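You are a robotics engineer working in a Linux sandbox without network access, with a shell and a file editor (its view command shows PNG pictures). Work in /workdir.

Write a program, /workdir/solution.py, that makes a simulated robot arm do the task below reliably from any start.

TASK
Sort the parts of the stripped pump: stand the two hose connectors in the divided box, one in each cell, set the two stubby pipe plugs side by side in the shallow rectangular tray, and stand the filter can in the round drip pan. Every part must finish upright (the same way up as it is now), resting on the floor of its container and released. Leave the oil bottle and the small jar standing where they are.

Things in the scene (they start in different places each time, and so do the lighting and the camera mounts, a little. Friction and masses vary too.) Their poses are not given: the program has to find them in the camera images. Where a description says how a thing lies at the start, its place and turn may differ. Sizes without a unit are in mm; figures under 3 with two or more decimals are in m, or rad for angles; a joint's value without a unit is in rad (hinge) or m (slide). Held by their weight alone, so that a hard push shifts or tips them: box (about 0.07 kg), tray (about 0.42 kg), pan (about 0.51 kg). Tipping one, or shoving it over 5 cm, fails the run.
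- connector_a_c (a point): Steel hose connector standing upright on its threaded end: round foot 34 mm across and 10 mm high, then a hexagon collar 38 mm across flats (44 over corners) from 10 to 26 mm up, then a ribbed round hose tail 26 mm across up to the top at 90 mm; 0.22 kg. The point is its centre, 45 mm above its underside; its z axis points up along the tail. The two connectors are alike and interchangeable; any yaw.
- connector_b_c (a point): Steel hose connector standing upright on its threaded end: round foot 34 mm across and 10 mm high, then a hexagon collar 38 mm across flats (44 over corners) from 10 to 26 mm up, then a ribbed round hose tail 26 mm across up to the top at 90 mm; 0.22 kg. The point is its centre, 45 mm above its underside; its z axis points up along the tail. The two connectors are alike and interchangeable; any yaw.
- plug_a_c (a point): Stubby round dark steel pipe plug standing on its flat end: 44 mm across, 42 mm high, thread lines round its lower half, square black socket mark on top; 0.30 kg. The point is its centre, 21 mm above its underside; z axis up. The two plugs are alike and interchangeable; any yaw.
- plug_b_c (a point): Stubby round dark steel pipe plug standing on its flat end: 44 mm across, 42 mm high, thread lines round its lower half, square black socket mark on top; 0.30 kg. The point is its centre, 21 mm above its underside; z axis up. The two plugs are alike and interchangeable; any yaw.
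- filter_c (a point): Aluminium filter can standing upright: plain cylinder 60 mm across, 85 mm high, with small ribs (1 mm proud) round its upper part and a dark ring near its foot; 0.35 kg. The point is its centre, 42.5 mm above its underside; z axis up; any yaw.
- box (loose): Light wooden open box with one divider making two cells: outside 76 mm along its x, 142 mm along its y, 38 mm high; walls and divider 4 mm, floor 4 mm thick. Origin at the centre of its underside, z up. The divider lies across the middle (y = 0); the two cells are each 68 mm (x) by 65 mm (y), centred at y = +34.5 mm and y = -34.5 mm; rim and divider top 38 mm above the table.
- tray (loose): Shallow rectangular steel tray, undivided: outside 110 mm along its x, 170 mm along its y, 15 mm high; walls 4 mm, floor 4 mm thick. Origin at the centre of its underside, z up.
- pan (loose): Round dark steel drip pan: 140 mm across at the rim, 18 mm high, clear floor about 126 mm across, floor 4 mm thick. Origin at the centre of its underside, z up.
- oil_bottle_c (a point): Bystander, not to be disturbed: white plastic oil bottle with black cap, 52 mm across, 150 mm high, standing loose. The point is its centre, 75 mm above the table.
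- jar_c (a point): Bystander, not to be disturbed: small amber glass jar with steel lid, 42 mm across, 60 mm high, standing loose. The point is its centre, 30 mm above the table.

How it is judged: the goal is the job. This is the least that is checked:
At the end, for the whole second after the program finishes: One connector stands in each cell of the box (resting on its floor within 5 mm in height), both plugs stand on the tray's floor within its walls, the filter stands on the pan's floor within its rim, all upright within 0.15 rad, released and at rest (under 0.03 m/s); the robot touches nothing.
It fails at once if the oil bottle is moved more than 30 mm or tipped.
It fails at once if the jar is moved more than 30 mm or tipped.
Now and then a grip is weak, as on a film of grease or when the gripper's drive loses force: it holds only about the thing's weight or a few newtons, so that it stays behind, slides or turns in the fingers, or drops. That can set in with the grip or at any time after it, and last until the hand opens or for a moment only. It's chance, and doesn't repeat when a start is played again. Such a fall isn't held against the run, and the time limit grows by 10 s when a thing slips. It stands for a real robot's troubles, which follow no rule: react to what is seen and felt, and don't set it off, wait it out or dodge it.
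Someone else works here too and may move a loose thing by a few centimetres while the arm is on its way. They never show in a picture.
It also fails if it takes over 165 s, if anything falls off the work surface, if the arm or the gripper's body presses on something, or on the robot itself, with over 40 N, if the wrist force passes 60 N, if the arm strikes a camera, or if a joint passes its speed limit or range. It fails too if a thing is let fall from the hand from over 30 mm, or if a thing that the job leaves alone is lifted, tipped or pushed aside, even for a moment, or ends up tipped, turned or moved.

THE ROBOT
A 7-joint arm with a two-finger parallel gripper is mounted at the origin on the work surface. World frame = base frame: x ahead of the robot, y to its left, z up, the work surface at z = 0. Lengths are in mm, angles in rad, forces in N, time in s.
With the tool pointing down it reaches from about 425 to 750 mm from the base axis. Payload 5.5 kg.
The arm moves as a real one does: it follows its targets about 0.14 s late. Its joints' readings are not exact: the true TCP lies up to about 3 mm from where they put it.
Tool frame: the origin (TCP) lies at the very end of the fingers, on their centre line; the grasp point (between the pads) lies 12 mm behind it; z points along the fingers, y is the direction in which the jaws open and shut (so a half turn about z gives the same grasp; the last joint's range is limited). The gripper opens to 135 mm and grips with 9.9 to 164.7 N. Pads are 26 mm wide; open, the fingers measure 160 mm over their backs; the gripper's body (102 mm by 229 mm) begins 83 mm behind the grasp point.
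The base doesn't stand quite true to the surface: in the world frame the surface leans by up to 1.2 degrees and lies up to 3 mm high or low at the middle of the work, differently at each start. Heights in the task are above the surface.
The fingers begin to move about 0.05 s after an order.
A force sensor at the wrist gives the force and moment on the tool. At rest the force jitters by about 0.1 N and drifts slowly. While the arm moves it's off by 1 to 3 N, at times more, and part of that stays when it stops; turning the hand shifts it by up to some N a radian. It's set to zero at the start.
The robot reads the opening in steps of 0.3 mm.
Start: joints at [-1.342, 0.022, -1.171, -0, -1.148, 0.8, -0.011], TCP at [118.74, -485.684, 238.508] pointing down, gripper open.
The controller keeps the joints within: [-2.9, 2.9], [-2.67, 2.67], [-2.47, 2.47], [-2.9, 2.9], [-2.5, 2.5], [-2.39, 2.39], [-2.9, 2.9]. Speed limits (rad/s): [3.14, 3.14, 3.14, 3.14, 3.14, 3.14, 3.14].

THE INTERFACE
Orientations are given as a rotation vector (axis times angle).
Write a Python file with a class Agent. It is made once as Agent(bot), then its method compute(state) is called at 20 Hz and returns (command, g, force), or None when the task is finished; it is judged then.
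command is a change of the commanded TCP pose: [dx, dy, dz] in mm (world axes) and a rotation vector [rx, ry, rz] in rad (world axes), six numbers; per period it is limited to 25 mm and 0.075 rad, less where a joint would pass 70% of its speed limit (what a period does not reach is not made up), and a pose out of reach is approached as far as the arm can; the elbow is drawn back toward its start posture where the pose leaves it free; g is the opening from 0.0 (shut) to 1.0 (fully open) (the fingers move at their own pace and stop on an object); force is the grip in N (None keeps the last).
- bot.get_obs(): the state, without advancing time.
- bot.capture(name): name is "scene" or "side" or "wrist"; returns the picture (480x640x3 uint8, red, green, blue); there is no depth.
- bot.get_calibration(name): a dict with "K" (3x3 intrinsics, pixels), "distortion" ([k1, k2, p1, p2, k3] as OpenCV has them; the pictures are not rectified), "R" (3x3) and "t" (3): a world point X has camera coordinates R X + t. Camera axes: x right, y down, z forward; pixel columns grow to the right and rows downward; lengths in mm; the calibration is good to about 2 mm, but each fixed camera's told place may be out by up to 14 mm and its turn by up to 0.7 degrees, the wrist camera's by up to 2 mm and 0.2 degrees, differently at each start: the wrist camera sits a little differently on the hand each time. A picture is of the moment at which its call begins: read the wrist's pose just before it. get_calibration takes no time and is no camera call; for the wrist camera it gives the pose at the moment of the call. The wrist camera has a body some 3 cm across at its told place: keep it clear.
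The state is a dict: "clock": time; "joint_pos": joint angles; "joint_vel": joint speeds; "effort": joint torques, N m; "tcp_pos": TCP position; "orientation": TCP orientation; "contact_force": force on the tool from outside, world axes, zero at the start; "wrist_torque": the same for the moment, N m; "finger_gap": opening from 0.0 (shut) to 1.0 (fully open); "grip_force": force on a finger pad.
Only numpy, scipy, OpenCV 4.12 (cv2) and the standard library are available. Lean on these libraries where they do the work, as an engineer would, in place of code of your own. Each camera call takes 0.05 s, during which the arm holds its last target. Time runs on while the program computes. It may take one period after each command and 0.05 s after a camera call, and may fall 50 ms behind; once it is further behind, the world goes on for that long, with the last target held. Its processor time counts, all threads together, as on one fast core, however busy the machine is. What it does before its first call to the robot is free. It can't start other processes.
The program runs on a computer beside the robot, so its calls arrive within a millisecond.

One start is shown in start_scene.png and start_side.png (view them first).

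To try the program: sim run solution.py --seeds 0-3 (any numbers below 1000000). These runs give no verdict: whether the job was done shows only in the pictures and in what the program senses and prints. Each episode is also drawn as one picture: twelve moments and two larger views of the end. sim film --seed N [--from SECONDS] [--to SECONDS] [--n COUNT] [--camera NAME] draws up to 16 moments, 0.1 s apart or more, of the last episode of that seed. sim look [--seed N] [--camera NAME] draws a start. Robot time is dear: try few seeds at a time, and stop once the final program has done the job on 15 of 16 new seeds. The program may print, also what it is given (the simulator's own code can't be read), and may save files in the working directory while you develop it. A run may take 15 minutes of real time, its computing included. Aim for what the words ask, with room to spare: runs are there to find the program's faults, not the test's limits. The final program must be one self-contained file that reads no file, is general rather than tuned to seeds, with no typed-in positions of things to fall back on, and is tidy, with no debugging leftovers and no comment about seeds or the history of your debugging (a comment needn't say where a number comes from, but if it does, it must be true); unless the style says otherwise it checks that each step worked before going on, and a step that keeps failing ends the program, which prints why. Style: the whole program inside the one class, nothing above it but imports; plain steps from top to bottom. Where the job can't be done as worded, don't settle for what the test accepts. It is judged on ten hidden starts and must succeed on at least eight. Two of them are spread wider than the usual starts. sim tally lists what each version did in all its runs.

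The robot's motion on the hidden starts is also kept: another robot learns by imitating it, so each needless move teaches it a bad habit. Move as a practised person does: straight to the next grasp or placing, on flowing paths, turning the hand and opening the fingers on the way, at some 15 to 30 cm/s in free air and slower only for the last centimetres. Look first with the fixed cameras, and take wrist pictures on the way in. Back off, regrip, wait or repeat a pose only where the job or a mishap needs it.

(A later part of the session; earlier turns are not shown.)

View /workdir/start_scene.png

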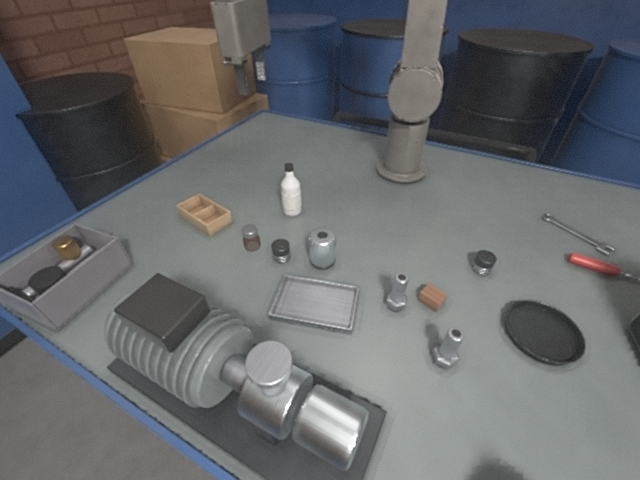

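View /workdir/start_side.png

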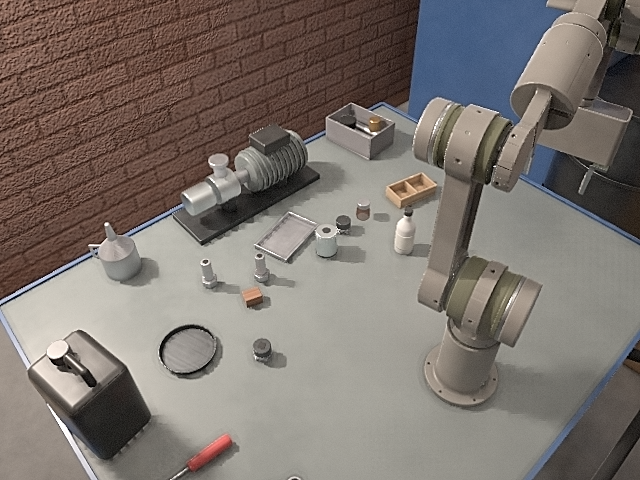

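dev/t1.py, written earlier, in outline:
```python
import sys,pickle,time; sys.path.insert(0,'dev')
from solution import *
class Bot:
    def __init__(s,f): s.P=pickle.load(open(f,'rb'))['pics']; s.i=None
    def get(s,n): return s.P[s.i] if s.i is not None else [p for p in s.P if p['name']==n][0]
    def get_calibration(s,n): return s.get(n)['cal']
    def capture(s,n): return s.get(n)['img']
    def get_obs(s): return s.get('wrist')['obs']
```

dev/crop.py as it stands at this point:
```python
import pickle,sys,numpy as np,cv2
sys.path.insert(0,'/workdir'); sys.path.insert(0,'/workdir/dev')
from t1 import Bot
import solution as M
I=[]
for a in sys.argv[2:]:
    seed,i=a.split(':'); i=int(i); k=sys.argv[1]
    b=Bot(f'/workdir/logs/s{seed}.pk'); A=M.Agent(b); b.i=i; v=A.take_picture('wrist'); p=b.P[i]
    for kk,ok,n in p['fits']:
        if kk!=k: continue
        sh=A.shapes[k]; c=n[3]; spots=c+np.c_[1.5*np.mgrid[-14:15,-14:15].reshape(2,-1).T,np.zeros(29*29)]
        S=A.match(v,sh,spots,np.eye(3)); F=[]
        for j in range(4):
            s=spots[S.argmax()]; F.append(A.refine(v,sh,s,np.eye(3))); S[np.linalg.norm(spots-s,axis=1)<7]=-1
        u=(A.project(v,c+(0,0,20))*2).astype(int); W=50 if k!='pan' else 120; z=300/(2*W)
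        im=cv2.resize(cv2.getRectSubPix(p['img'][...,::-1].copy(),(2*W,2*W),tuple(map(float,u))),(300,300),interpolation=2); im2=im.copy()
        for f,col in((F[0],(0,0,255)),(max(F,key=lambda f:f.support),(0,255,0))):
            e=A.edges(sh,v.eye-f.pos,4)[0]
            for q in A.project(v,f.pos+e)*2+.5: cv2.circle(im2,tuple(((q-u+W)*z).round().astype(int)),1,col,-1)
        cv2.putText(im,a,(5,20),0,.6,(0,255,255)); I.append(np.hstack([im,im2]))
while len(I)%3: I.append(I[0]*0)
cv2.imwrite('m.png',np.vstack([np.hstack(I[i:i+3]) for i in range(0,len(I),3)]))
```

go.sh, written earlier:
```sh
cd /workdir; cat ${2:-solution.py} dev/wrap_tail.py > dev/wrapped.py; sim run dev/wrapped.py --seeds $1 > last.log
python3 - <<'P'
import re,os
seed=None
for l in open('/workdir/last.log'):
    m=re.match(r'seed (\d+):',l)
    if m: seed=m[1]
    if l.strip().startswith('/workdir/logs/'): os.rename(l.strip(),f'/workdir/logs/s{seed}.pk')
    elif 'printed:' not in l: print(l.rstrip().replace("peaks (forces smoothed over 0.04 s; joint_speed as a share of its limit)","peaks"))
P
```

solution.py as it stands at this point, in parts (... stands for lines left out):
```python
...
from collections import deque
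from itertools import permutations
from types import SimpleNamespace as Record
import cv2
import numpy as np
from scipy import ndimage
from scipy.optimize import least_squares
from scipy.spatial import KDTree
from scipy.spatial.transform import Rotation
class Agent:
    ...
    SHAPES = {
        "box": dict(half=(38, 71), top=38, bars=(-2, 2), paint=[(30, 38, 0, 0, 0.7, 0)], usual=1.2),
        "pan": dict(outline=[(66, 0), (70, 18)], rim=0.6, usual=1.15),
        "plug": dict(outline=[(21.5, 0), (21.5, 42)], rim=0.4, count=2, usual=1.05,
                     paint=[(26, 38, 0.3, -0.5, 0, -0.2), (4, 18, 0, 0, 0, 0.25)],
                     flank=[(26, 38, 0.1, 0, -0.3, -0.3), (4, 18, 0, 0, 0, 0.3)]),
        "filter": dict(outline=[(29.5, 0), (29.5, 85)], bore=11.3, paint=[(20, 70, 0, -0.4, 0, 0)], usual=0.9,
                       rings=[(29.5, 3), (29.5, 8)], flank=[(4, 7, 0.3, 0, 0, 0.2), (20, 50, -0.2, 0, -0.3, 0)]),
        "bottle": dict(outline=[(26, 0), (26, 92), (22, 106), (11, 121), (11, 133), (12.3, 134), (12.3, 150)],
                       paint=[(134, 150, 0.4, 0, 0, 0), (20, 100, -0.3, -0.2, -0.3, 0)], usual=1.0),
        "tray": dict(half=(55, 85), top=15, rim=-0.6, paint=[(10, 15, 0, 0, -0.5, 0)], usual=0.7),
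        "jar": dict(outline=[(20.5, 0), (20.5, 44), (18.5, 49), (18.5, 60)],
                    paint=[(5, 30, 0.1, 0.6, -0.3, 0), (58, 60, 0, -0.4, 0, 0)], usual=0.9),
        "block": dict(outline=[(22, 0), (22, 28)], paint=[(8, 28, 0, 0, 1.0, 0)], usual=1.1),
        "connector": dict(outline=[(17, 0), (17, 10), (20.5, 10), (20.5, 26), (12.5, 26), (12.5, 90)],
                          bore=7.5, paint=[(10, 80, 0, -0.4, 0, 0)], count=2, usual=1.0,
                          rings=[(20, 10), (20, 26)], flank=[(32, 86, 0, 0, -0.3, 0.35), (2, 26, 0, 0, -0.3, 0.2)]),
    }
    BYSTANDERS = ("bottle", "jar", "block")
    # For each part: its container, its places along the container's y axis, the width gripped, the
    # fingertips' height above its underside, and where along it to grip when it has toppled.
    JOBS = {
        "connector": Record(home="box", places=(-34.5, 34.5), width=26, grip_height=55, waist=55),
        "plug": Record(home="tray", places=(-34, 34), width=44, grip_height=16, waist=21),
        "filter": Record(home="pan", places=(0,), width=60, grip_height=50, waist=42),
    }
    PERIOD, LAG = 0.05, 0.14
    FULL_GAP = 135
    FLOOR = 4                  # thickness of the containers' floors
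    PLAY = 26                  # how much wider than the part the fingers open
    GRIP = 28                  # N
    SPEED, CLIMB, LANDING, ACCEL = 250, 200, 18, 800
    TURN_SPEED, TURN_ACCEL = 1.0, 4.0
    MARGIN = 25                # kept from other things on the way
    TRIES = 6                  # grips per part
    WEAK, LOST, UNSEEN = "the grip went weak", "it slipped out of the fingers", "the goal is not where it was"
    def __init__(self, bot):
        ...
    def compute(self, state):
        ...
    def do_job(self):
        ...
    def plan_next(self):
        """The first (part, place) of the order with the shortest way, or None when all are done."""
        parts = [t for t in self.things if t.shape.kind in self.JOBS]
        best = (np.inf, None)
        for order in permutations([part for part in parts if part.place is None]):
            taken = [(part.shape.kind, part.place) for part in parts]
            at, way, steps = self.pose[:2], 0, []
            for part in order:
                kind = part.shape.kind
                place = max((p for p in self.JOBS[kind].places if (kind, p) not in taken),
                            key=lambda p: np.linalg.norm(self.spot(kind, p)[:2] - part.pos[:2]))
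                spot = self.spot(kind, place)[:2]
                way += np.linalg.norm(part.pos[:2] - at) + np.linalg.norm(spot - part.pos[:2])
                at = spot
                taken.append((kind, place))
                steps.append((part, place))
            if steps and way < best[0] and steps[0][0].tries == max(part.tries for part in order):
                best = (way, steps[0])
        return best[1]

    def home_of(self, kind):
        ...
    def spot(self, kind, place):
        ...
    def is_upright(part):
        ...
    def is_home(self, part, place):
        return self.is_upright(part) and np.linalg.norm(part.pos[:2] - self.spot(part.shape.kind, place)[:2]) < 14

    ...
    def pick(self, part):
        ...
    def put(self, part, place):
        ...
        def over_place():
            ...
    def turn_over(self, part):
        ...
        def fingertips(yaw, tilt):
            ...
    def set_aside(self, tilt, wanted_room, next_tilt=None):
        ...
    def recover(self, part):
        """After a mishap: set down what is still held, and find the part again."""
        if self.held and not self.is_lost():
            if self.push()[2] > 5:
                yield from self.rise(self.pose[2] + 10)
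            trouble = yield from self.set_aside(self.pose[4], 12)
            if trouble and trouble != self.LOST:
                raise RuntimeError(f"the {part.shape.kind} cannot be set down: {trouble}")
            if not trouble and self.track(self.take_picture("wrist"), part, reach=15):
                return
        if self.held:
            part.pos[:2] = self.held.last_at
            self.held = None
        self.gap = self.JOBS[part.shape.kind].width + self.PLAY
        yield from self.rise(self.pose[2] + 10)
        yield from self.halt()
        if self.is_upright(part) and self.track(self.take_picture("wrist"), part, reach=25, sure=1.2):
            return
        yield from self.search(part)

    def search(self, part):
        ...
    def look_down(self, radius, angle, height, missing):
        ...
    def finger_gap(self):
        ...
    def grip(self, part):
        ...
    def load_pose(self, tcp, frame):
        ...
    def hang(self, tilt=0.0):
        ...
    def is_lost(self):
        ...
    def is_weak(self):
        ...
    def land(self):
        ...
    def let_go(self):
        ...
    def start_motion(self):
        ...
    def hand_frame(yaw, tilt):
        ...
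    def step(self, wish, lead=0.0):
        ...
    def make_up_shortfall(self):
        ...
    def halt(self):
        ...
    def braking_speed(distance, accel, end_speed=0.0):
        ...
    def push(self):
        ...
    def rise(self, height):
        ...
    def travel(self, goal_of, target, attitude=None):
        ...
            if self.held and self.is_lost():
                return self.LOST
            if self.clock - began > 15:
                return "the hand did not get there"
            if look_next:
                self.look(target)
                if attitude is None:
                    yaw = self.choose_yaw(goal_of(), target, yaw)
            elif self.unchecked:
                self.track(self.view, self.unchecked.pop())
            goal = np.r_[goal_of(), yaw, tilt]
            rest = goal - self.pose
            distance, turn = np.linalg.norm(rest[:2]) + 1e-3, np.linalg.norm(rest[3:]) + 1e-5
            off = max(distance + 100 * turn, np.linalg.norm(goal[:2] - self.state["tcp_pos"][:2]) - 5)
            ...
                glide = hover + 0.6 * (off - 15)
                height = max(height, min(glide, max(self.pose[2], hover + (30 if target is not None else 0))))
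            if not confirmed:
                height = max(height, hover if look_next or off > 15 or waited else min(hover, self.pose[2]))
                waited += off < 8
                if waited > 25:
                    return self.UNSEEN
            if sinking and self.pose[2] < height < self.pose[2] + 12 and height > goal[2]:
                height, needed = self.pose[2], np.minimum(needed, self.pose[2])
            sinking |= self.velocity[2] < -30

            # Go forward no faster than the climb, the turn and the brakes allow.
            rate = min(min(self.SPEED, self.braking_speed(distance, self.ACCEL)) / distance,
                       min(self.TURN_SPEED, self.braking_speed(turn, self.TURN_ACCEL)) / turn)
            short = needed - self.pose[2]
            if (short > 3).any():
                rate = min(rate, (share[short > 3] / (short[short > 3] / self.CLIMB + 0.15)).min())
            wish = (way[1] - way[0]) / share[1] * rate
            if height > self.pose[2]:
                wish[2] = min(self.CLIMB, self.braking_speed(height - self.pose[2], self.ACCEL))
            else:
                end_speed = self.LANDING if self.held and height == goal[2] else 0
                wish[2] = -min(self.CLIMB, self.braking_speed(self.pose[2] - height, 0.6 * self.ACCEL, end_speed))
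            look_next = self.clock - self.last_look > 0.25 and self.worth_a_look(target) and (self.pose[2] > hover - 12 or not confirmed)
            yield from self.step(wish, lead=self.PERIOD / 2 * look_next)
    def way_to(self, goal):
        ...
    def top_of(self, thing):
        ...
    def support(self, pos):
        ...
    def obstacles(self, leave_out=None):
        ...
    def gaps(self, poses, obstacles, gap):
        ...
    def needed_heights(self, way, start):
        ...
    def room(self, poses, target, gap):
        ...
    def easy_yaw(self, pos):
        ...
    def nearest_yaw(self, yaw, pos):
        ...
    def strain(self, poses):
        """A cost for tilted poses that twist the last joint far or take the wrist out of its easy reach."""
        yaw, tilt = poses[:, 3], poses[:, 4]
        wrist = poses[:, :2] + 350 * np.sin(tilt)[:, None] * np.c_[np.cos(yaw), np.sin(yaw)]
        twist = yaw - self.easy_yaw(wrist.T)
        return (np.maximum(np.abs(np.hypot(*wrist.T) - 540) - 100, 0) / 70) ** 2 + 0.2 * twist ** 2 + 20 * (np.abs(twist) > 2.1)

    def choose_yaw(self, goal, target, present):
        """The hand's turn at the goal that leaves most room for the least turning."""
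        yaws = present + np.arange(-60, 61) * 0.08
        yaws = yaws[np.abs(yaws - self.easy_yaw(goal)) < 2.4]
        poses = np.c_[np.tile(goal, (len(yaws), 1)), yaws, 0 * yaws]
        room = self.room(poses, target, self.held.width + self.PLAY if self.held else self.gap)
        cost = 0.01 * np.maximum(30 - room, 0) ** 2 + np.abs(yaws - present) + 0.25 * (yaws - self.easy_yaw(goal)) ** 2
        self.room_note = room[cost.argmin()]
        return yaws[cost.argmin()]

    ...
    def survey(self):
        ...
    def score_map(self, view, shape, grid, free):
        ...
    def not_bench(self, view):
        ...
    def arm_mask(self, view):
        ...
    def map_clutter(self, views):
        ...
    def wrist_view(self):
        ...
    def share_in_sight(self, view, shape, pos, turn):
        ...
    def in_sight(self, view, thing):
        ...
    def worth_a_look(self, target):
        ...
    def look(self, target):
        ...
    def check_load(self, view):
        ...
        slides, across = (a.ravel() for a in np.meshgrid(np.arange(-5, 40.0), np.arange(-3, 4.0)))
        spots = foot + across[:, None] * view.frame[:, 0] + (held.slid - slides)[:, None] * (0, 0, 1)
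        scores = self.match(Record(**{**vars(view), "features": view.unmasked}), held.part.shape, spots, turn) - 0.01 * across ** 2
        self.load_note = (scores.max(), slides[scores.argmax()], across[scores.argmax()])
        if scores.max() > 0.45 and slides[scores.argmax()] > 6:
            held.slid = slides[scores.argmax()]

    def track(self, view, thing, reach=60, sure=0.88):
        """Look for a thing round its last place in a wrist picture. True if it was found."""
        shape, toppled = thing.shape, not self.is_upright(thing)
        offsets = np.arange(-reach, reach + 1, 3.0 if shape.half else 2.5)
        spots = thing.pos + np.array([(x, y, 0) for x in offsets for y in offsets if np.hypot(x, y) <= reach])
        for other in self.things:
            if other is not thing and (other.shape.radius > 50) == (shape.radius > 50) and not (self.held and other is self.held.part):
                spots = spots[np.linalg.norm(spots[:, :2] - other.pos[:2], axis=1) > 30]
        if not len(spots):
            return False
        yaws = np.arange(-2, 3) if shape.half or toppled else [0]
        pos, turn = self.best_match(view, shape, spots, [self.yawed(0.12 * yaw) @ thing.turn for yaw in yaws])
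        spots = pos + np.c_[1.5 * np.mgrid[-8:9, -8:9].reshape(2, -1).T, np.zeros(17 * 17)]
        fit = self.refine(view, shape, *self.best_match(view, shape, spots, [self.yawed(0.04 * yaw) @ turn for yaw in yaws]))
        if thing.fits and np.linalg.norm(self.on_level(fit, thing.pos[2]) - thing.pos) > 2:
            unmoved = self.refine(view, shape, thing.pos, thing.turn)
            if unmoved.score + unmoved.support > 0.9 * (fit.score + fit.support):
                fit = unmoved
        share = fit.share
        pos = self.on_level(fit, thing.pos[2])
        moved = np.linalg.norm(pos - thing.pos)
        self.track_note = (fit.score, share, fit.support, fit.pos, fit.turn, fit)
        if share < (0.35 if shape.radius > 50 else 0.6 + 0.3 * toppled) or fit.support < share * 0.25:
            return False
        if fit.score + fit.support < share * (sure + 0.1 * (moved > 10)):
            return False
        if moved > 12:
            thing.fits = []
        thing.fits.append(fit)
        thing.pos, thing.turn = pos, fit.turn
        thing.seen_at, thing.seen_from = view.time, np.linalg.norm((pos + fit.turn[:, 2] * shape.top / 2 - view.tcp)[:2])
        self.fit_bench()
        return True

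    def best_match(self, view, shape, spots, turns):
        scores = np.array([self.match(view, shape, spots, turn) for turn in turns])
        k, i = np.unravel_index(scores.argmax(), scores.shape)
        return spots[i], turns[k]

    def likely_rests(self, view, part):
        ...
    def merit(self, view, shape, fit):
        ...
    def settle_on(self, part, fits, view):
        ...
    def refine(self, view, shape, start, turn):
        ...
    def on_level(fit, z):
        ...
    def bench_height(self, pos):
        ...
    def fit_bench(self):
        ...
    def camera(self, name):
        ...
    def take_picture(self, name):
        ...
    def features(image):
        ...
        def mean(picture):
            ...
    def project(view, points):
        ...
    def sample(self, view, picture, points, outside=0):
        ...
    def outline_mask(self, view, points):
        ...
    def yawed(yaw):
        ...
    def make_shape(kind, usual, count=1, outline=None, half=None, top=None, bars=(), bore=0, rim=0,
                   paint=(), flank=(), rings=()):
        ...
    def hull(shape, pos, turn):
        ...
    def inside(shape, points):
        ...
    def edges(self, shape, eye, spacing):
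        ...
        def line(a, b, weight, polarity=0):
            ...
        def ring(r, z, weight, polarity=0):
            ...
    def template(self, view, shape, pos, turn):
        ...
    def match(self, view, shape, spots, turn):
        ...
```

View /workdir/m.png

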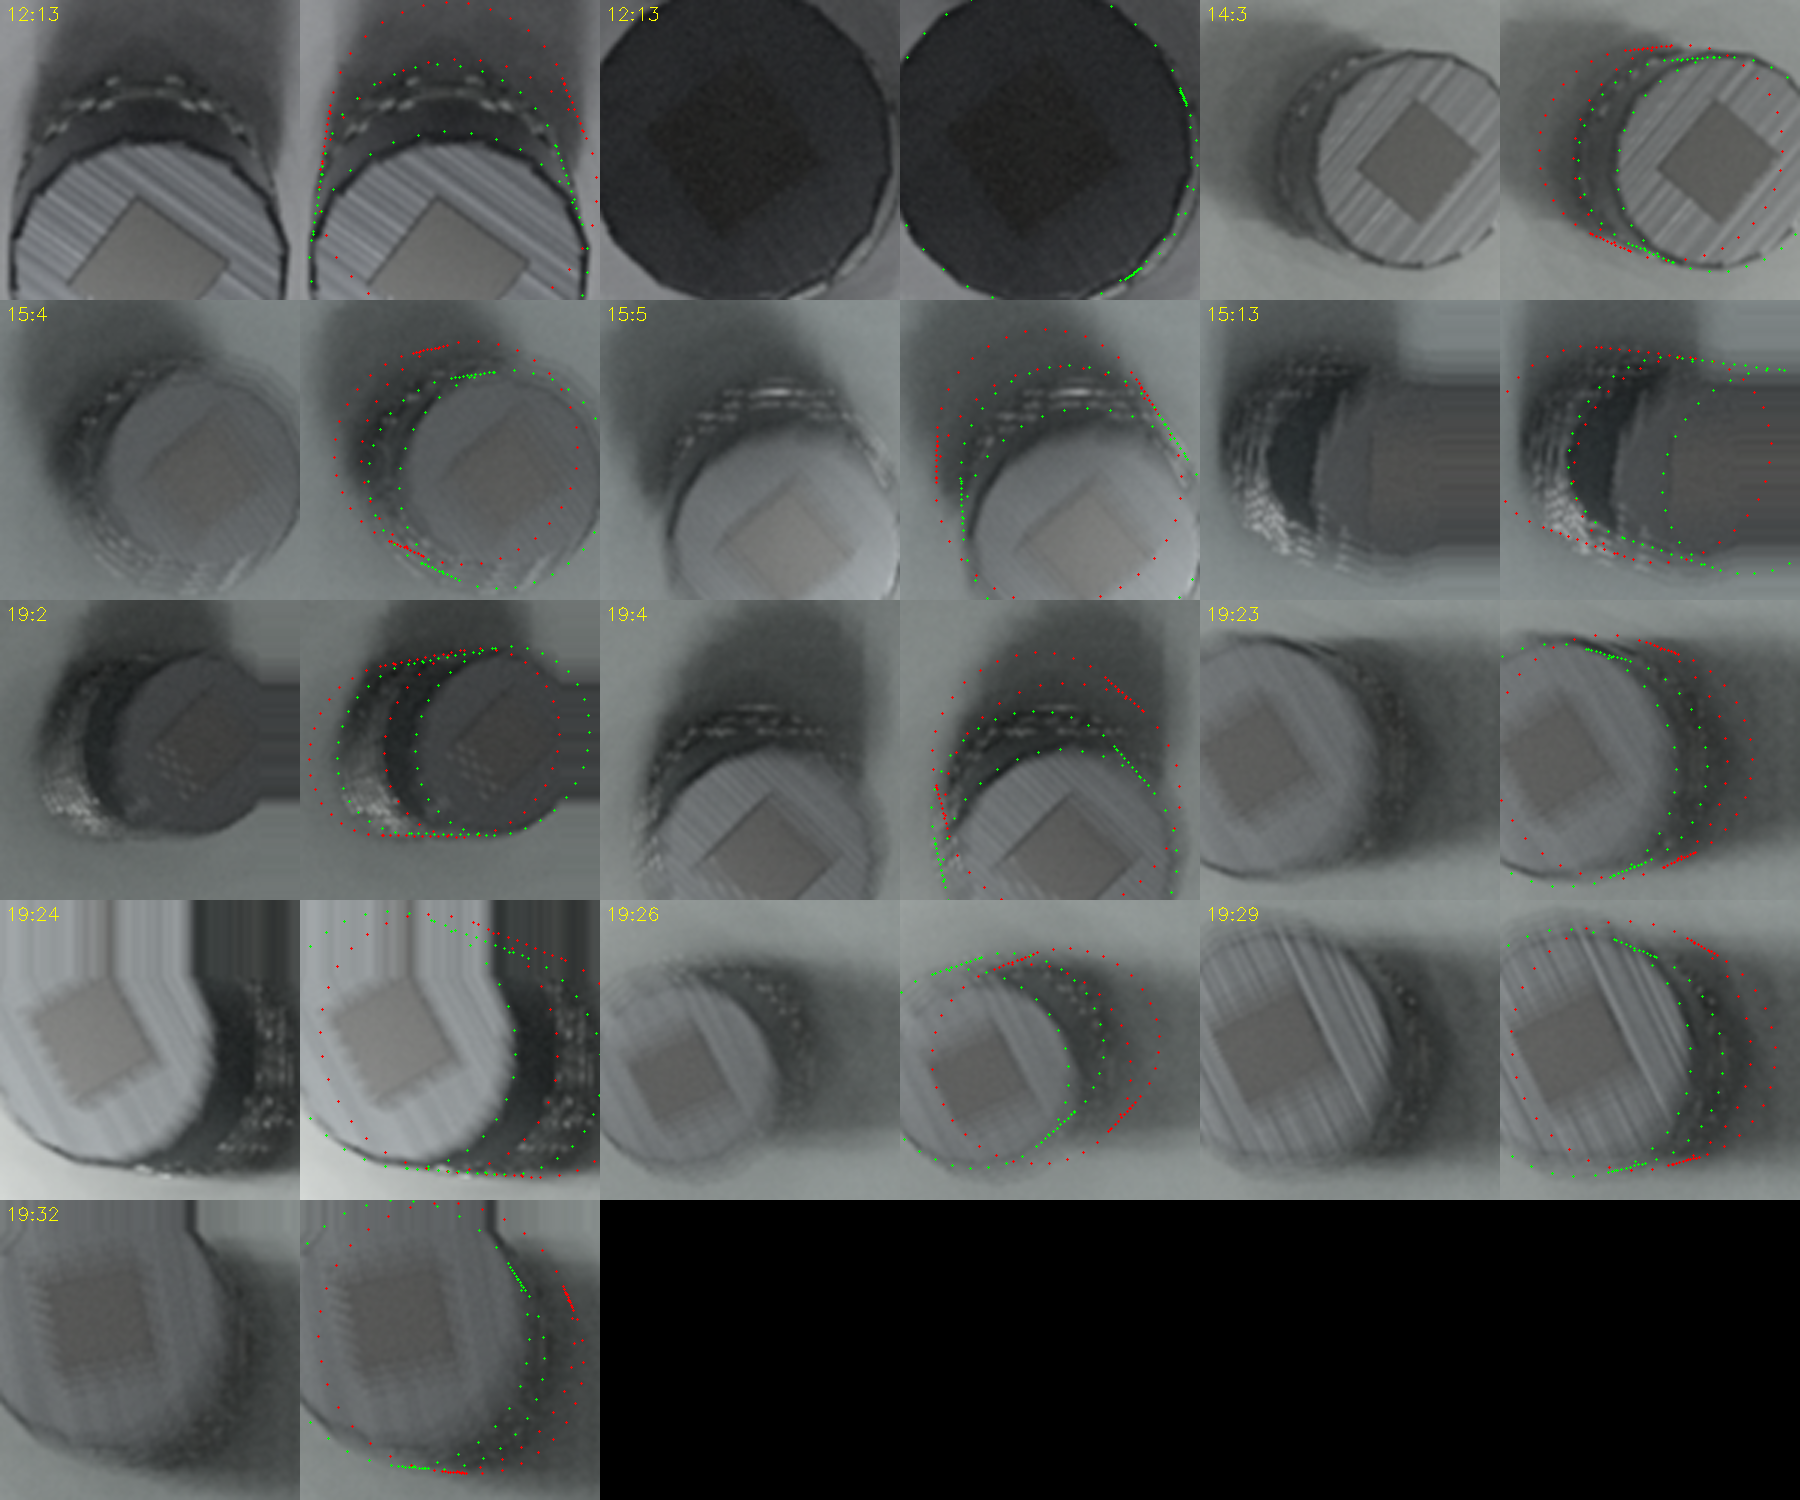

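```bash
cd /workdir && cat > dev/replay3.py <<'E'
import pickle,sys,time,importlib,numpy as np,copy
sys.path.insert(0,'/workdir'); sys.path.insert(0,'/workdir/dev')
from t1 import Bot
M=importlib.import_module('solution'); R=M.Record
K=sys.argv[1]
def peaks(A,v,sh,spots,n,sep=6):
    S=A.match(v,sh,spots,np.eye(3)); o=[]
    for j in range(n):
        s=spots[S.argmax()]; o.append(s); S[np.linalg.norm(spots-s,axis=1)<sep]=-1
    return o
def one(seed):
    b=Bot(f'/workdir/logs/s{seed}.pk'); A=M.Agent(b); A.state=dict(clock=0); out=[]
    for i,p in enumerate(b.P):
        if not p['fits']: continue
        A.held=None
        if p['obs']['grip_force']>5:
            g=p['obs']['finger_gap']*135; k=min(A.JOBS,key=lambda k:abs(A.JOBS[k].width-g)); A.held=R(part=R(shape=A.shapes[k]),foot=np.array([0,0,A.JOBS[k].grip_height]),turn=np.diag([1,-1,-1]),slid=0)
        b.i=i; v=A.take_picture('wrist')
        for k,ok,n in p['fits']:
            if k!=K or len(n)<6 or n[1]<.6 or n[4][2,2]<.98: continue
            sh=A.shapes[k]; c=n[3].copy()
            spots=c+np.c_[1.5*np.mgrid[-12:13,-12:13].reshape(2,-1).T,np.zeros(25*25)]
            ref=lambda s:A.refine(v,sh,s,np.eye(3))
            G=[ref(c+(x,y,0)) for x in range(-16,17,4) for y in range(-16,17,4)]
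            best=max(G,key=lambda f:f.support+.15*f.score); best=ref(best.pos); T=A.on_level(best,c[2])
            plain=copy.copy(sh); plain.paint=[]; plain.rim=0
            sharp=copy.copy(v); sharp.scale=1; 
            import cv2
            f=A.features(p['img']); sharp.features=f*cv2.resize(v.free,None,fx=2,fy=2,interpolation=0)[...,None]
            res={}
            C=dict(usual=[ref(s) for s in peaks(A,v,sh,spots,3)],plain=[ref(s) for s in peaks(A,v,plain,spots,3)],sharp=[ref(s) for s in peaks(A,sharp,plain,spots,3)])
            for nm,F in dict(u1=C['usual'][:1],u3=C['usual'],p1=C['plain'][:1],p3=C['plain'],s1=C['sharp'][:1],s3=C['sharp'],u1p1=C['usual'][:1]+C['plain'][:1],u1p2=C['usual'][:1]+C['plain'][:2]).items():
                f=max(F,key=lambda f:f.support+.15*f.score); res[nm]=np.linalg.norm(A.on_level(f,c[2])-T)
            out.append((seed,i,res,T,best.support/best.share,best.score/best.share))
    return out
from multiprocessing import Pool
O=sum(Pool(4).map(one,sys.argv[2:]),[])
for nm in O[0][2]:
    e=np.array([x[2][nm] for x in O]); print(nm,(e>2.5).sum(),(e>5).sum(),len(e),e.max().round(1))
for x in O:
    near=[y[3] for y in O if y[0]==x[0] and np.linalg.norm(y[3]-x[3])<16]
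    d=np.linalg.norm((np.median(near,0)-x[3])[:2])
    if d>3 or x[2]['p3']>2.5 or x[4]<.36: print(x[:2],'dev',d.round(1),np.round(x[4:],2),{k:round(float(v)) for k,v in x[2].items()})
E
for k in plug pan; do OMP_NUM_THREADS=1 python3 dev/replay3.py $k 12 13 14 15 16 17 18 19; done
```

```text
u1 14 14 94 13.0
u3 7 7 94 12.8
p1 6 5 94 33.8
p3 3 1 94 11.8
s1 2 0 94 3.4
s3 3 0 94 3.6
u1p1 6 5 94 12.8
u1p2 4 3 94 12.8
('13', 3) dev 3.5 [0.66 0.94] {'u1': 0, 'u3': 0, 'p1': 0, 'p3': 0, 's1': 0, 's3': 0, 'u1p1': 0, 'u1p2': 0}
('15', 6) dev 3.5 [0.6  0.56] {'u1': 5, 'u3': 0, 'p1': 0, 'p3': 0, 's1': 0, 's3': 0, 'u1p1': 0, 'u1p2': 0}
('15', 13) dev 3.9 [0.48 0.82] {'u1': 8, 'u3': 12, 'p1': 2, 'p3': 12, 's1': 0, 's3': 0, 'u1p1': 2, 'u1p2': 2}
('15', 31) dev 5.3 [0.44 0.92] {'u1': 1, 'u3': 1, 'p1': 1, 'p3': 1, 's1': 1, 's3': 1, 'u1p1': 1, 'u1p2': 1}
('15', 32) dev 4.0 [0.68 1.28] {'u1': 0, 'u3': 0, 'p1': 0, 'p3': 0, 's1': 0, 's3': 0, 'u1p1': 0, 'u1p2': 0}
('16', 6) dev 7.0 [0.72 1.14] {'u1': 0, 'u3': 0, 'p1': 0, 'p3': 0, 's1': 0, 's3': 0, 'u1p1': 0, 'u1p2': 0}
('17', 12) dev 4.6 [0.65 0.9 ] {'u1': 0, 'u3': 0, 'p1': 0, 'p3': 0, 's1': 0, 's3': 0, 'u1p1': 0, 'u1p2': 0}
('19', 6) dev 3.2 [0.65 0.69] {'u1': 2, 'u3': 2, 'p1': 1, 'p3': 1, 's1': 1, 's3': 1, 'u1p1': 2, 'u1p2': 2}
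('19', 22) dev 4.1 [0.37 0.97] {'u1': 1, 'u3': 1, 'p1': 1, 'p3': 1, 's1': 1, 's3': 1, 'u1p1': 1, 'u1p2': 1}
('19', 23) dev 0.8 [0.4  0.76] {'u1': 12, 'u3': 12, 'p1': 34, 'p3': 3, 's1': 0, 's3': 0, 'u1p1': 12, 'u1p2': 12}
('19', 27) dev 4.9 [0.39 0.59] {'u1': 5, 'u3': 5, 'p1': 4, 'p3': 4, 's1': 3, 's3': 3, 'u1p1': 4, 'u1p2': 4}
('19', 29) dev 3.6 [0.43 0.68] {'u1': 10, 'u3': 10, 'p1': 11, 'p3': 1, 's1': 1, 's3': 1, 'u1p1': 10, 'u1p2': 10}
u1 10 4 23 8.3
u3 10 4 23 8.3
p1 11 5 23 16.1
p3 8 2 23 8.3
s1 8 3 23 19.7
s3 7 1 23 8.3
u1p1 10 4 23 8.3
u1p2 10 3 23 8.3
('12', 14) dev 5.1 [0.68 1.25] {'u1': 0, 'u3': 0, 'p1': 0, 'p3': 0, 's1': 0, 's3': 0, 'u1p1': 0, 'u1p2': 0}
('12', 35) dev 1.6 [0.71 0.95] {'u1': 6, 'u3': 6, 'p1': 6, 'p3': 3, 's1': 3, 's3': 3, 'u1p1': 6, 'u1p2': 3}
('14', 27) dev 1.5 [0.68 1.11] {'u1': 3, 'u3': 3, 'p1': 3, 'p3': 3, 's1': 3, 's3': 3, 'u1p1': 3, 'u1p2': 3}
('15', 11) dev 3.4 [0.54 1.29] {'u1': 0, 'u3': 0, 'p1': 0, 'p3': 0, 's1': 1, 's3': 1, 'u1p1': 0, 'u1p2': 0}
('15', 12) dev 3.3 [0.76 1.11] {'u1': 4, 'u3': 4, 'p1': 4, 'p3': 1, 's1': 4, 's3': 4, 'u1p1': 4, 'u1p2': 4}
('15', 26) dev 7.7 [0.35 0.88] {'u1': 6, 'u3': 6, 'p1': 6, 'p3': 6, 's1': 1, 's3': 1, 'u1p1': 6, 'u1p2': 6}
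('15', 27) dev 4.0 [0.48 0.82] {'u1': 5, 'u3': 5, 'p1': 5, 'p3': 5, 's1': 11, 's3': 3, 'u1p1': 5, 'u1p2': 5}
('15', 31) dev 6.5 [0.62 0.93] {'u1': 8, 'u3': 8, 'p1': 8, 'p3': 8, 's1': 8, 's3': 8, 'u1p1': 8, 'u1p2': 8}
('16', 8) dev 3.8 [0.85 1.22] {'u1': 0, 'u3': 0, 'p1': 0, 'p3': 0, 's1': 0, 's3': 0, 'u1p1': 0, 'u1p2': 0}
('16', 13) dev 3.6 [0.64 1.14] {'u1': 3, 'u3': 3, 'p1': 3, 'p3': 3, 's1': 3, 's3': 3, 'u1p1': 3, 'u1p2': 3}
('19', 17) dev 0.2 [0.8 1.1] {'u1': 5, 'u3': 5, 'p1': 5, 'p3': 5, 's1': 3, 's3': 3, 'u1p1': 5, 'u1p2': 5}
('19', 20) dev 12.7 [0.42 0.98] {'u1': 4, 'u3': 4, 'p1': 1, 'p3': 4, 's1': 0, 's3': 0, 'u1p1': 4, 'u1p2': 4}
```

```bash
cd /workdir && python3 dev/crop.py pan 12:14 12:35 14:27 14:7 14:32 15:26 15:31 19:17 19:20
```

View /workdir/m.png

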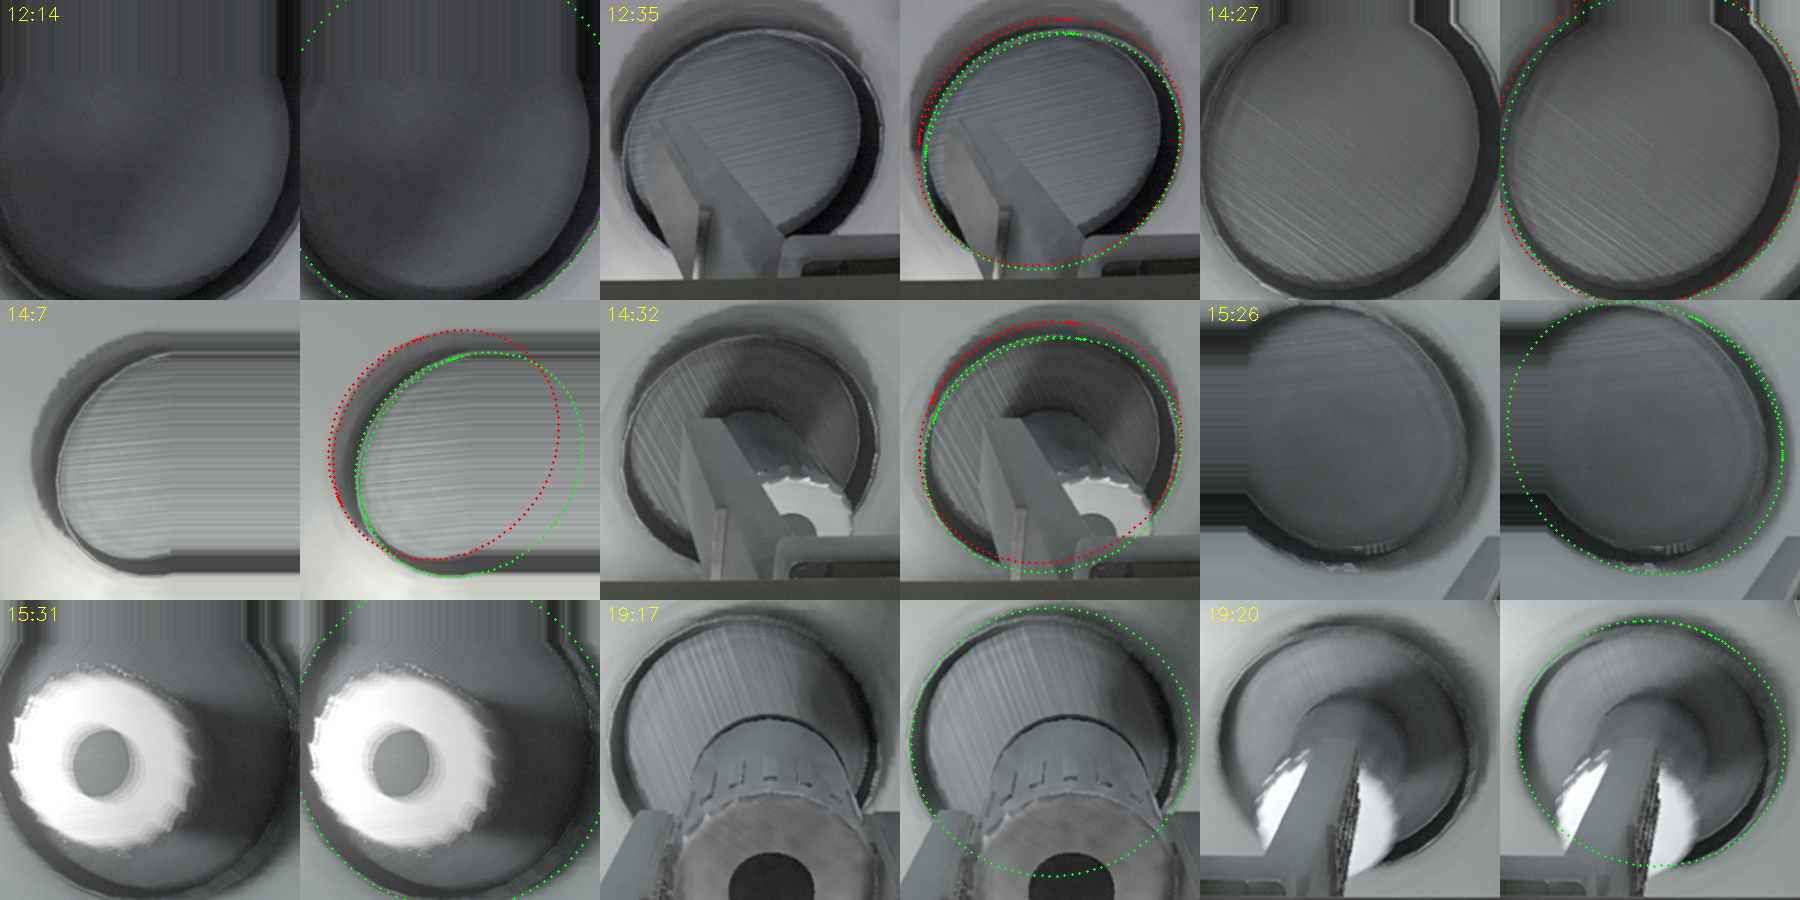

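```bash
cd /workdir && for k in connector filter jar bottle; do echo $k; OMP_NUM_THREADS=1 python3 dev/replay3.py $k 12 13 14 15 16 17 18 19 | cut -c1-150; done
```

```text
connector
u1 2 0 78 3.9
u3 2 0 78 3.9
p1 2 0 78 3.9
p3 2 0 78 3.9
s1 1 0 78 3.9
s3 1 0 78 3.9
u1p1 2 0 78 3.9
u1p2 2 0 78 3.9
('15', 10) dev 3.3 [0.4  0.94] {'u1': 4, 'u3': 4, 'p1': 4, 'p3': 4, 's1': 0, 's3': 0, 'u1p1': 4, 'u1p2': 4}
('15', 13) dev 4.4 [0.34 1.23] {'u1': 0, 'u3': 0, 'p1': 0, 'p3': 0, 's1': 0, 's3': 0, 'u1p1': 0, 'u1p2': 0}
('16', 16) dev 2.3 [0.35 1.16] {'u1': 0, 'u3': 0, 'p1': 0, 'p3': 0, 's1': 0, 's3': 0, 'u1p1': 0, 'u1p2': 0}
('16', 31) dev 4.4 [0.37 0.89] {'u1': 0, 'u3': 0, 'p1': 0, 'p3': 0, 's1': 0, 's3': 0, 'u1p1': 0, 'u1p2': 0}
('17', 32) dev 0.0 [0.35 1.04] {'u1': 0, 'u3': 0, 'p1': 0, 'p3': 0, 's1': 0, 's3': 0, 'u1p1': 0, 'u1p2': 0}
('18', 23) dev 0.8 [0.32 1.02] {'u1': 0, 'u3': 0, 'p1': 0, 'p3': 0, 's1': 0, 's3': 0, 'u1p1': 0, 'u1p2': 0}
('19', 16) dev 6.1 [0.4  1.18] {'u1': 0, 'u3': 0, 'p1': 0, 'p3': 0, 's1': 0, 's3': 0, 'u1p1': 0, 'u1p2': 0}
('19', 20) dev 3.6 [0.37 0.93] {'u1': 4, 'u3': 4, 'p1': 4, 'p3': 4, 's1': 4, 's3': 4, 'u1p1': 4, 'u1p2': 4}
('19', 27) dev 1.0 [0.34 1.04] {'u1': 0, 'u3': 0, 'p1': 0, 'p3': 0, 's1': 1, 's3': 1, 'u1p1': 0, 'u1p2': 0}
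filter
u1 2 0 30 2.8
u3 1 0 30 2.8
p1 2 0 30 2.8
p3 1 0 30 2.8
s1 1 0 30 2.8
s3 1 0 30 2.8
u1p1 2 0 30 2.8
u1p2 2 0 30 2.8
('14', 24) dev 3.5 [0.41 0.9 ] {'u1': 2, 'u3': 2, 'p1': 2, 'p3': 2, 's1': 2, 's3': 2, 'u1p1': 2, 'u1p2': 2}
('14', 26) dev 3.1 [0.44 0.88] {'u1': 2, 'u3': 2, 'p1': 2, 'p3': 2, 's1': 2, 's3': 2, 'u1p1': 2, 'u1p2': 2}
('14', 30) dev 0.0 [0.32 0.96] {'u1': 2, 'u3': 2, 'p1': 2, 'p3': 2, 's1': 2, 's3': 2, 'u1p1': 2, 'u1p2': 2}
('15', 12) dev 7.4 [0.41 1.08] {'u1': 0, 'u3': 0, 'p1': 0, 'p3': 0, 's1': 0, 's3': 0, 'u1p1': 0, 'u1p2': 0}
('15', 25) dev 0.5 [0.38 0.88] {'u1': 3, 'u3': 3, 'p1': 3, 'p3': 3, 's1': 3, 's3': 3, 'u1p1': 3, 'u1p2': 3}
('16', 2) dev 4.9 [0.56 1.12] {'u1': 0, 'u3': 0, 'p1': 0, 'p3': 0, 's1': 0, 's3': 0, 'u1p1': 0, 'u1p2': 0}
('16', 4) dev 3.8 [0.43 1.04] {'u1': 0, 'u3': 0, 'p1': 0, 'p3': 0, 's1': 1, 's3': 1, 'u1p1': 0, 'u1p2': 0}
jar
u1 3 0 31 4.0
u3 1 0 31 2.7
p1 3 0 31 4.0
p3 1 0 31 2.7
s1 4 0 31 4.0
s3 2 0 31 4.0
u1p1 3 0 31 4.0
u1p2 3 0 31 4.0
('12', 23) dev 5.2 [0.59 1.24] {'u1': 3, 'u3': 0, 'p1': 3, 'p3': 0, 's1': 3, 's3': 0, 'u1p1': 3, 'u1p2': 3}
('13', 4) dev 4.1 [0.67 1.19] {'u1': 0, 'u3': 0, 'p1': 0, 'p3': 0, 's1': 0, 's3': 0, 'u1p1': 0, 'u1p2': 0}
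('15', 13) dev 7.1 [0.46 0.97] {'u1': 4, 'u3': 0, 'p1': 4, 'p3': 0, 's1': 4, 's3': 0, 'u1p1': 4, 'u1p2': 4}
('15', 22) dev 3.2 [0.36 0.91] {'u1': 0, 'u3': 0, 'p1': 0, 'p3': 0, 's1': 0, 's3': 0, 'u1p1': 0, 'u1p2': 0}
('15', 25) dev 1.3 [0.34 0.91] {'u1': 2, 'u3': 2, 'p1': 2, 'p3': 2, 's1': 4, 's3': 4, 'u1p1': 2, 'u1p2': 2}
('15', 31) dev 5.2 [0.4  0.97] {'u1': 3, 'u3': 3, 'p1': 3, 'p3': 3, 's1': 3, 's3': 3, 'u1p1': 3, 'u1p2': 3}
('16', 13) dev 3.6 [0.6  1.24] {'u1': 1, 'u3': 1, 'p1': 1, 'p3': 1, 's1': 1, 's3': 1, 'u1p1': 1, 'u1p2': 1}
bottle
u1 2 0 23 4.9
u3 1 1 23 8.8
p1 2 0 23 2.9
p3 1 0 23 2.6
s1 2 0 23 3.1
s3 2 0 23 3.1
u1p1 1 0 23 2.6
u1p2 1 0 23 2.6
('17', 26) dev 3.2 [0.39 0.57] {'u1': 4, 'u3': 9, 'p1': 3, 'p3': 3, 's1': 3, 's3': 3, 'u1p1': 3, 'u1p2': 3}
('18', 30) dev 4.6 [0.42 1.24] {'u1': 0, 'u3': 0, 'p1': 0, 'p3': 0, 's1': 0, 's3': 0, 'u1p1': 0, 'u1p2': 0}
('19', 9) dev 3.4 [0.29 0.49] {'u1': 1, 'u3': 1, 'p1': 3, 'p3': 0, 's1': 0, 's3': 0, 'u1p1': 1, 'u1p2': 0}
('19', 26) dev 7.1 [0.5  0.94] {'u1': 5, 'u3': 0, 'p1': 0, 'p3': 0, 's1': 3, 's3': 3, 'u1p1': 0, 'u1p2': 0}
('19', 29) dev 4.1 [0.35 1.06] {'u1': 1, 'u3': 1, 'p1': 0, 'p3': 0, 's1': 1, 's3': 1, 'u1p1': 0, 'u1p2': 0}
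('19', 32) dev 0.3 [0.25 1.01] {'u1': 0, 'u3': 0, 'p1': 0, 'p3': 0, 's1': 0, 's3': 0, 'u1p1': 0, 'u1p2': 0}
```

```bash
cd /workdir && python3 - <<'E'
exec(open('dev/ed.py').read())
between("        spots = pos + np.c_[1.5 * np.mgrid[-8:9","        share = fit.share",
'''        spots = pos + np.c_[1.5 * np.mgrid[-12:13, -12:13].reshape(2, -1).T, np.zeros(25 * 25)]
        if shape.radius > 50 or toppled:
            pos, turn = self.best_match(view, shape, spots, [self.yawed(0.04 * yaw) @ turn for yaw in yaws])
        else:
            # Glare and shadows mislead the shading; the sharp edges alone give the exact place.
            bare = Record(**{**vars(shape), "paint": [], "rim": 0})
            pos, turn = self.best_match(self.close_up(view, self.hull(shape, pos, turn)), bare, spots, [turn])
        fit = self.refine(view, shape, pos, turn)
        if thing.fits and np.linalg.norm(self.on_level(fit, thing.pos[2]) - thing.pos) > 2:
            unmoved = self.refine(view, shape, thing.pos, thing.turn)
            if unmoved.score + 3 * unmoved.support > 0.95 * (fit.score + 3 * fit.support):
                fit = unmoved
''')
rep('''    def best_match(self''','''    def close_up(self, view, points):
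        """The view with features of full resolution, but only round some points."""
        pixels = self.project(view, points) / view.scale
        left, top = np.clip(pixels.min(0) - 40, 0, (600, 440)).astype(int)
        right, bottom = np.clip(pixels.max(0) + 40, 40, (640, 480)).astype(int)
        window, features = np.s_[top:bottom, left:right], np.zeros((480, 640, 8), np.float32)
        features[window] = self.features(view.image[window]) * cv2.resize(view.free, (640, 480))[window][..., None]
        return Record(**{**vars(view), "features": features, "scale": 1.0})

    def best_match(self''')
save()
E
cat > dev/replay4.py <<'E'
import pickle,sys,time,importlib,numpy as np,copy
sys.path.insert(0,'/workdir'); sys.path.insert(0,'/workdir/dev')
from t1 import Bot
M=importlib.import_module('solution'); R=M.Record
def one(seed):
    b=Bot(f'/workdir/logs/s{seed}.pk'); A=M.Agent(b); A.state=dict(clock=0); out=[]; rng=np.random.default_rng(0); A.fit_bench=lambda:0
    for i,p in enumerate(b.P):
        if not p['fits']: continue
        A.held=None
        if p['obs']['grip_force']>5:
            g=p['obs']['finger_gap']*135; k=min(A.JOBS,key=lambda k:abs(A.JOBS[k].width-g)); A.held=R(part=R(shape=A.shapes[k]),foot=np.array([0,0,A.JOBS[k].grip_height]),turn=np.diag([1,-1,-1]),slid=0)
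        b.i=i; v=A.take_picture('wrist')
        for k,ok,n in p['fits']:
            if k not in A.JOBS or len(n)<6 or n[1]<.6 or n[4][2,2]<.98: continue
            sh=A.shapes[k]; c=n[3].copy(); a=rng.uniform(0,7); d=np.array([np.cos(a),np.sin(a),0])
            for neg in (0,1):
                th=R(shape=sh,pos=c+d*(120 if neg else 25),turn=np.eye(3),fits=[],lift=0)
                A.things=[R(shape=A.shapes[kk],pos=nn[3]) for kk,_,nn in p['fits'] if nn is not n]
                A.track_note=None; t=time.process_time(); ok=A.track(v,th); t=time.process_time()-t; N=A.track_note
                if N and N[1]>.6: out.append((seed,i,k,neg,ok,N[0]/N[1],N[2]/N[1],np.linalg.norm(N[3][:2]-c[:2]),t))
    return out
from multiprocessing import Pool
O=sum(Pool(4).map(one,sys.argv[1:]),[])
np.set_printoptions(precision=2,suppress=True,linewidth=200)
for k in M.Agent.JOBS:
    P=[x for x in O if x[2]==k and not x[3]]; N=[x for x in O if x[2]==k and x[3]]
    print(k,len(P),len(N),'rej',sum(not x[4] for x in P),'false',sum(x[4] for x in N),'ms',np.percentile([x[8]*1e3 for x in P],[50,100]))
    for x in sorted(P,key=lambda x:x[5]+2*x[6])[:6]+[x for x in P if x[7]>17]: print('  +',x[:2],x[4],np.array(x[5:8]))
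    for x in sorted(N,key=lambda x:-x[5]-2*x[6])[:10]: print('  -',x[:2],x[4],np.array(x[5:8]))
E
OMP_NUM_THREADS=1 python3 dev/replay4.py 12 13 14 15 16 17 18 19
```

```text
connector 78 51 rej 0 false 0 ms [18.31 23.57]
  + ('16', 34) True [0.95 0.32 0.53]
  + ('16', 31) True [0.88 0.36 0.64]
  + ('18', 23) True [1.03 0.29 0.14]
  + ('18', 12) True [0.93 0.37 0.45]
  + ('19', 27) True [1.08 0.3  0.56]
  + ('19', 20) True [1.05 0.33 4.01]
  - ('15', 10) False [ 0.44  0.22 90.5 ]
  - ('16', 20) False [  0.37   0.24 144.06]
  - ('12', 4) False [  0.37   0.23 144.84]
  - ('12', 21) False [  0.3    0.26 146.74]
  - ('12', 22) False [  0.39   0.2  103.5 ]
  - ('13', 5) False [ 0.43  0.18 74.55]
  - ('18', 4) False [  0.34   0.19 136.09]
  - ('13', 7) False [ 0.43  0.14 86.56]
  - ('12', 5) False [  0.11   0.29 140.26]
  - ('18', 24) False [ 0.4   0.14 99.95]
plug 94 64 rej 3 false 1 ms [16.96 22.97]
  + ('15', 5) False [ 0.43  0.39 14.32]
  + ('19', 26) False [ 0.61  0.31 13.08]
  + ('19', 27) False [0.61 0.33 5.86]
  + ('15', 4) True [0.65 0.38 7.58]
  + ('19', 32) True [0.75 0.36 8.54]
  + ('19', 4) True [ 0.71  0.4  16.54]
  - ('14', 4) True [ 0.75  0.33 96.24]
  - ('13', 24) False [  0.44   0.47 169.38]
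  - ('16', 6) False [  0.66   0.27 143.67]
  - ('16', 26) False [  0.56   0.28 178.83]
  - ('16', 28) False [  0.51   0.26 101.08]
  - ('13', 27) False [ 0.57  0.17 53.65]
  - ('13', 35) False [ 0.25  0.31 52.6 ]
  - ('12', 11) False [ 0.35  0.22 76.36]
  - ('19', 5) False [  0.35   0.21 143.24]
  - ('13', 32) False [  0.26   0.25 127.77]
filter 30 13 rej 0 false 0 ms [20.6  23.39]
  + ('15', 25) True [0.84 0.35 2.14]
  + ('14', 25) True [0.63 0.45 1.89]
  + ('14', 30) True [0.87 0.34 1.38]
  + ('15', 21) True [0.69 0.44 0.85]
  + ('14', 24) True [0.87 0.4  0.96]
  + ('14', 20) True [0.82 0.46 1.39]
  - ('12', 35) False [  0.27   0.26 138.22]
  - ('17', 19) False [  0.16   0.14 144.17]
  - ('16', 4) False [  0.01   0.21 111.28]
  - ('12', 36) False [ 0.15  0.1  71.76]
  - ('16', 3) False [ 0.12  0.11 59.92]
  - ('18', 32) False [ 0.13  0.08 90.82]
  - ('16', 10) False [ 0.06  0.11 59.47]
  - ('18', 31) False [  0.16   0.05 176.47]
  - ('18', 35) False [ 0.14  0.05 96.31]
  - ('14', 25) False [  0.08   0.07 100.7 ]
```

```bash
cd /workdir && python3 - <<'E'
exec(open('dev/ed.py').read())
rep("reach=60, sure=0.88","reach=60, sure=1.12")
rep("fit.score + fit.support < share * (sure + 0.1 * (moved > 10))","fit.score + 2 * fit.support < share * (sure + 0.12 * (moved > 10))")
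rep("reach=25, sure=1.2)","reach=25, sure=1.5)")
rep('''places=(-34.5, 34.5), width=26''','''places=(-34.5, 34.5), slack=16, width=26''')
rep('''places=(-34, 34), width=44''','''places=(-34, 34), slack=20, width=44''')
rep('''places=(0,), width=60''','''places=(0,), slack=25, width=60''')
rep('''    # For each part: its container, its places along the container's y axis, the width gripped, the
    # fingertips' height above its underside, and where along it to grip when it has toppled.''','''    # For each part: its container, its places along the container's y axis and how far off them it may
    # stand, the width gripped, the fingertips' height above its underside, and where along it to grip
    # when it has toppled.''')
rep('''        return self.is_upright(part) and np.linalg.norm(part.pos[:2] - self.spot(part.shape.kind, place)[:2]) < 14''',
'''        kind = part.shape.kind
        return self.is_upright(part) and np.linalg.norm(part.pos[:2] - self.spot(kind, place)[:2]) < self.JOBS[kind].slack''')
# motion polish
rep("self.pose[2] < height < self.pose[2] + 12 and","self.pose[2] < height < self.pose[2] + 16 and")
rep('''            wish = (way[1] - way[0]) / share[1] * rate
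''','''            if self.held and off > 15 and self.pose[2] < min(start[2] + 8, height - 4):
                rate = 0
            wish = (way[1] - way[0]) / share[1] * rate
''')
rep("# Go forward no faster than the climb, the turn and the brakes allow.","# Go forward no faster than the climb, the turn and the brakes allow; a load is lifted straight off.")
rep("yaw = self.choose_yaw(goal_of(), target, yaw)","yaw = self.choose_yaw(goal_of(), target, yaw, wanted_room=16)")
rep("def choose_yaw(self, goal, target, present):","def choose_yaw(self, goal, target, present, wanted_room=30):")
rep("cost = 0.01 * np.maximum(30 - room, 0) ** 2 + np.abs(yaws - present)","cost = 9 * np.maximum(1 - room / wanted_room, 0) ** 2 + np.abs(yaws - present)")
save()
E
OMP_NUM_THREADS=1 python3 dev/replay.py solution 12 13 14 15 16 17 18 19 | head -40; bash dev/go.sh 20-23
```

```text
box 61 rejected 1 err 50/90/max [2.8 6.1 7.5] ms [33. 46.]
tray 56 rejected 0 err 50/90/max [1.3 3.3 5.1] ms [36. 57.]
pan 41 rejected 0 err 50/90/max [ 3.7  7.8 12.9] ms [17. 25.]
jar 31 rejected 0 err 50/90/max [1.5 3.7 7.9] ms [21. 29.]
bottle 23 rejected 1 err 50/90/max [2.2 5.9 6.6] ms [23. 33.]
('12', 15, 'pan', True) [6.32 0.02 0.46 0.51 0.2 ]
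('14', 7, 'pan', True) [1.285e+01 1.000e-02 6.300e-01 6.400e-01 2.200e-01]
('14', 28, 'pan', True) [7.55 0.02 0.79 0.63 0.44]
('14', 29, 'pan', True) [7.96 0.01 0.68 0.55 0.39]
('14', 31, 'pan', True) [7.79 0.02 0.88 0.81 0.58]
('14', 32, 'pan', True) [8.22 0.02 0.58 0.73 0.5 ]
('15', 11, 'pan', True) [6.25 0.01 0.86 0.67 0.32]
('15', 12, 'pan', True) [6.13 0.01 1.09 1.   0.44]
('15', 13, 'jar', True) [7.86 0.02 1.02 1.   0.41]
('15', 13, 'pan', True) [7.81 0.02 0.39 0.55 0.2 ]
('15', 14, 'box', False) [3.65 0.03 0.74 0.63 0.13]
('15', 26, 'pan', True) [6.27 0.02 0.79 0.79 0.22]
('16', 3, 'box', True) [6.12 0.03 0.91 0.7  0.38]
('16', 4, 'box', True) [6.07 0.03 0.95 0.76 0.37]
('16', 6, 'bottle', True) [6.07 0.02 0.79 0.9  0.5 ]
('16', 12, 'bottle', True) [6.64 0.02 0.72 0.89 0.35]
('18', 8, 'box', True) [6.44 0.03 0.96 0.72 0.41]
('18', 10, 'box', True) [7.08 0.03 1.33 1.   0.45]
('19', 9, 'bottle', False) [14.12  0.02  0.34  0.68  0.19]
('19', 19, 'pan', True) [9.67 0.02 1.05 0.88 0.49]
('19', 22, 'box', True) [7.48 0.03 0.81 0.66 0.31]
('19', 23, 'box', True) [7.32 0.03 0.8  0.65 0.27]
('19', 26, 'bottle', True) [6.39 0.03 0.86 0.91 0.44]
('19', 29, 'box', True) [6.49 0.04 0.51 0.55 0.16]
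seed 20: ran (36.03 s, 1.98 s of it while the program computed)
  peaks: {'wrist_N': 23.06, 'joint_speed': 0.36}; upsets: ['connector_a was moved 26 mm at 6.6 s']
    All five parts are put away after 34.6 s.
seed 21: ran (34.02 s, 1.82 s of it while the program computed)
  peaks: {'wrist_N': 17.56, 'joint_speed': 0.4}
    26.8 s, connector: the grip went weak
    All five parts are put away after 32.6 s.
seed 22: ran (32.3 s, 1.85 s of it while the program computed)
  peaks: {'wrist_N': 19.68, 'joint_speed': 0.41}
    All five parts are put away after 30.9 s.
seed 23: ran (34.88 s, 1.88 s of it while the program computed)
  peaks: {'wrist_N': 18.61, 'joint_speed': 0.27}; upsets: ['connector_a was moved 27 mm at 8.8 s']
    5.0 s, plug: the grip went weak
    All five parts are put away after 33.5 s.
seed 20 drawn, picture: /workdir/pics/film_78_20.png
seed 21 drawn, picture: /workdir/pics/film_78_21.png
seed 22 drawn, picture: /workdir/pics/film_78_22.png
seed 23 drawn, picture: /workdir/pics/film_78_23.png
4 run
```

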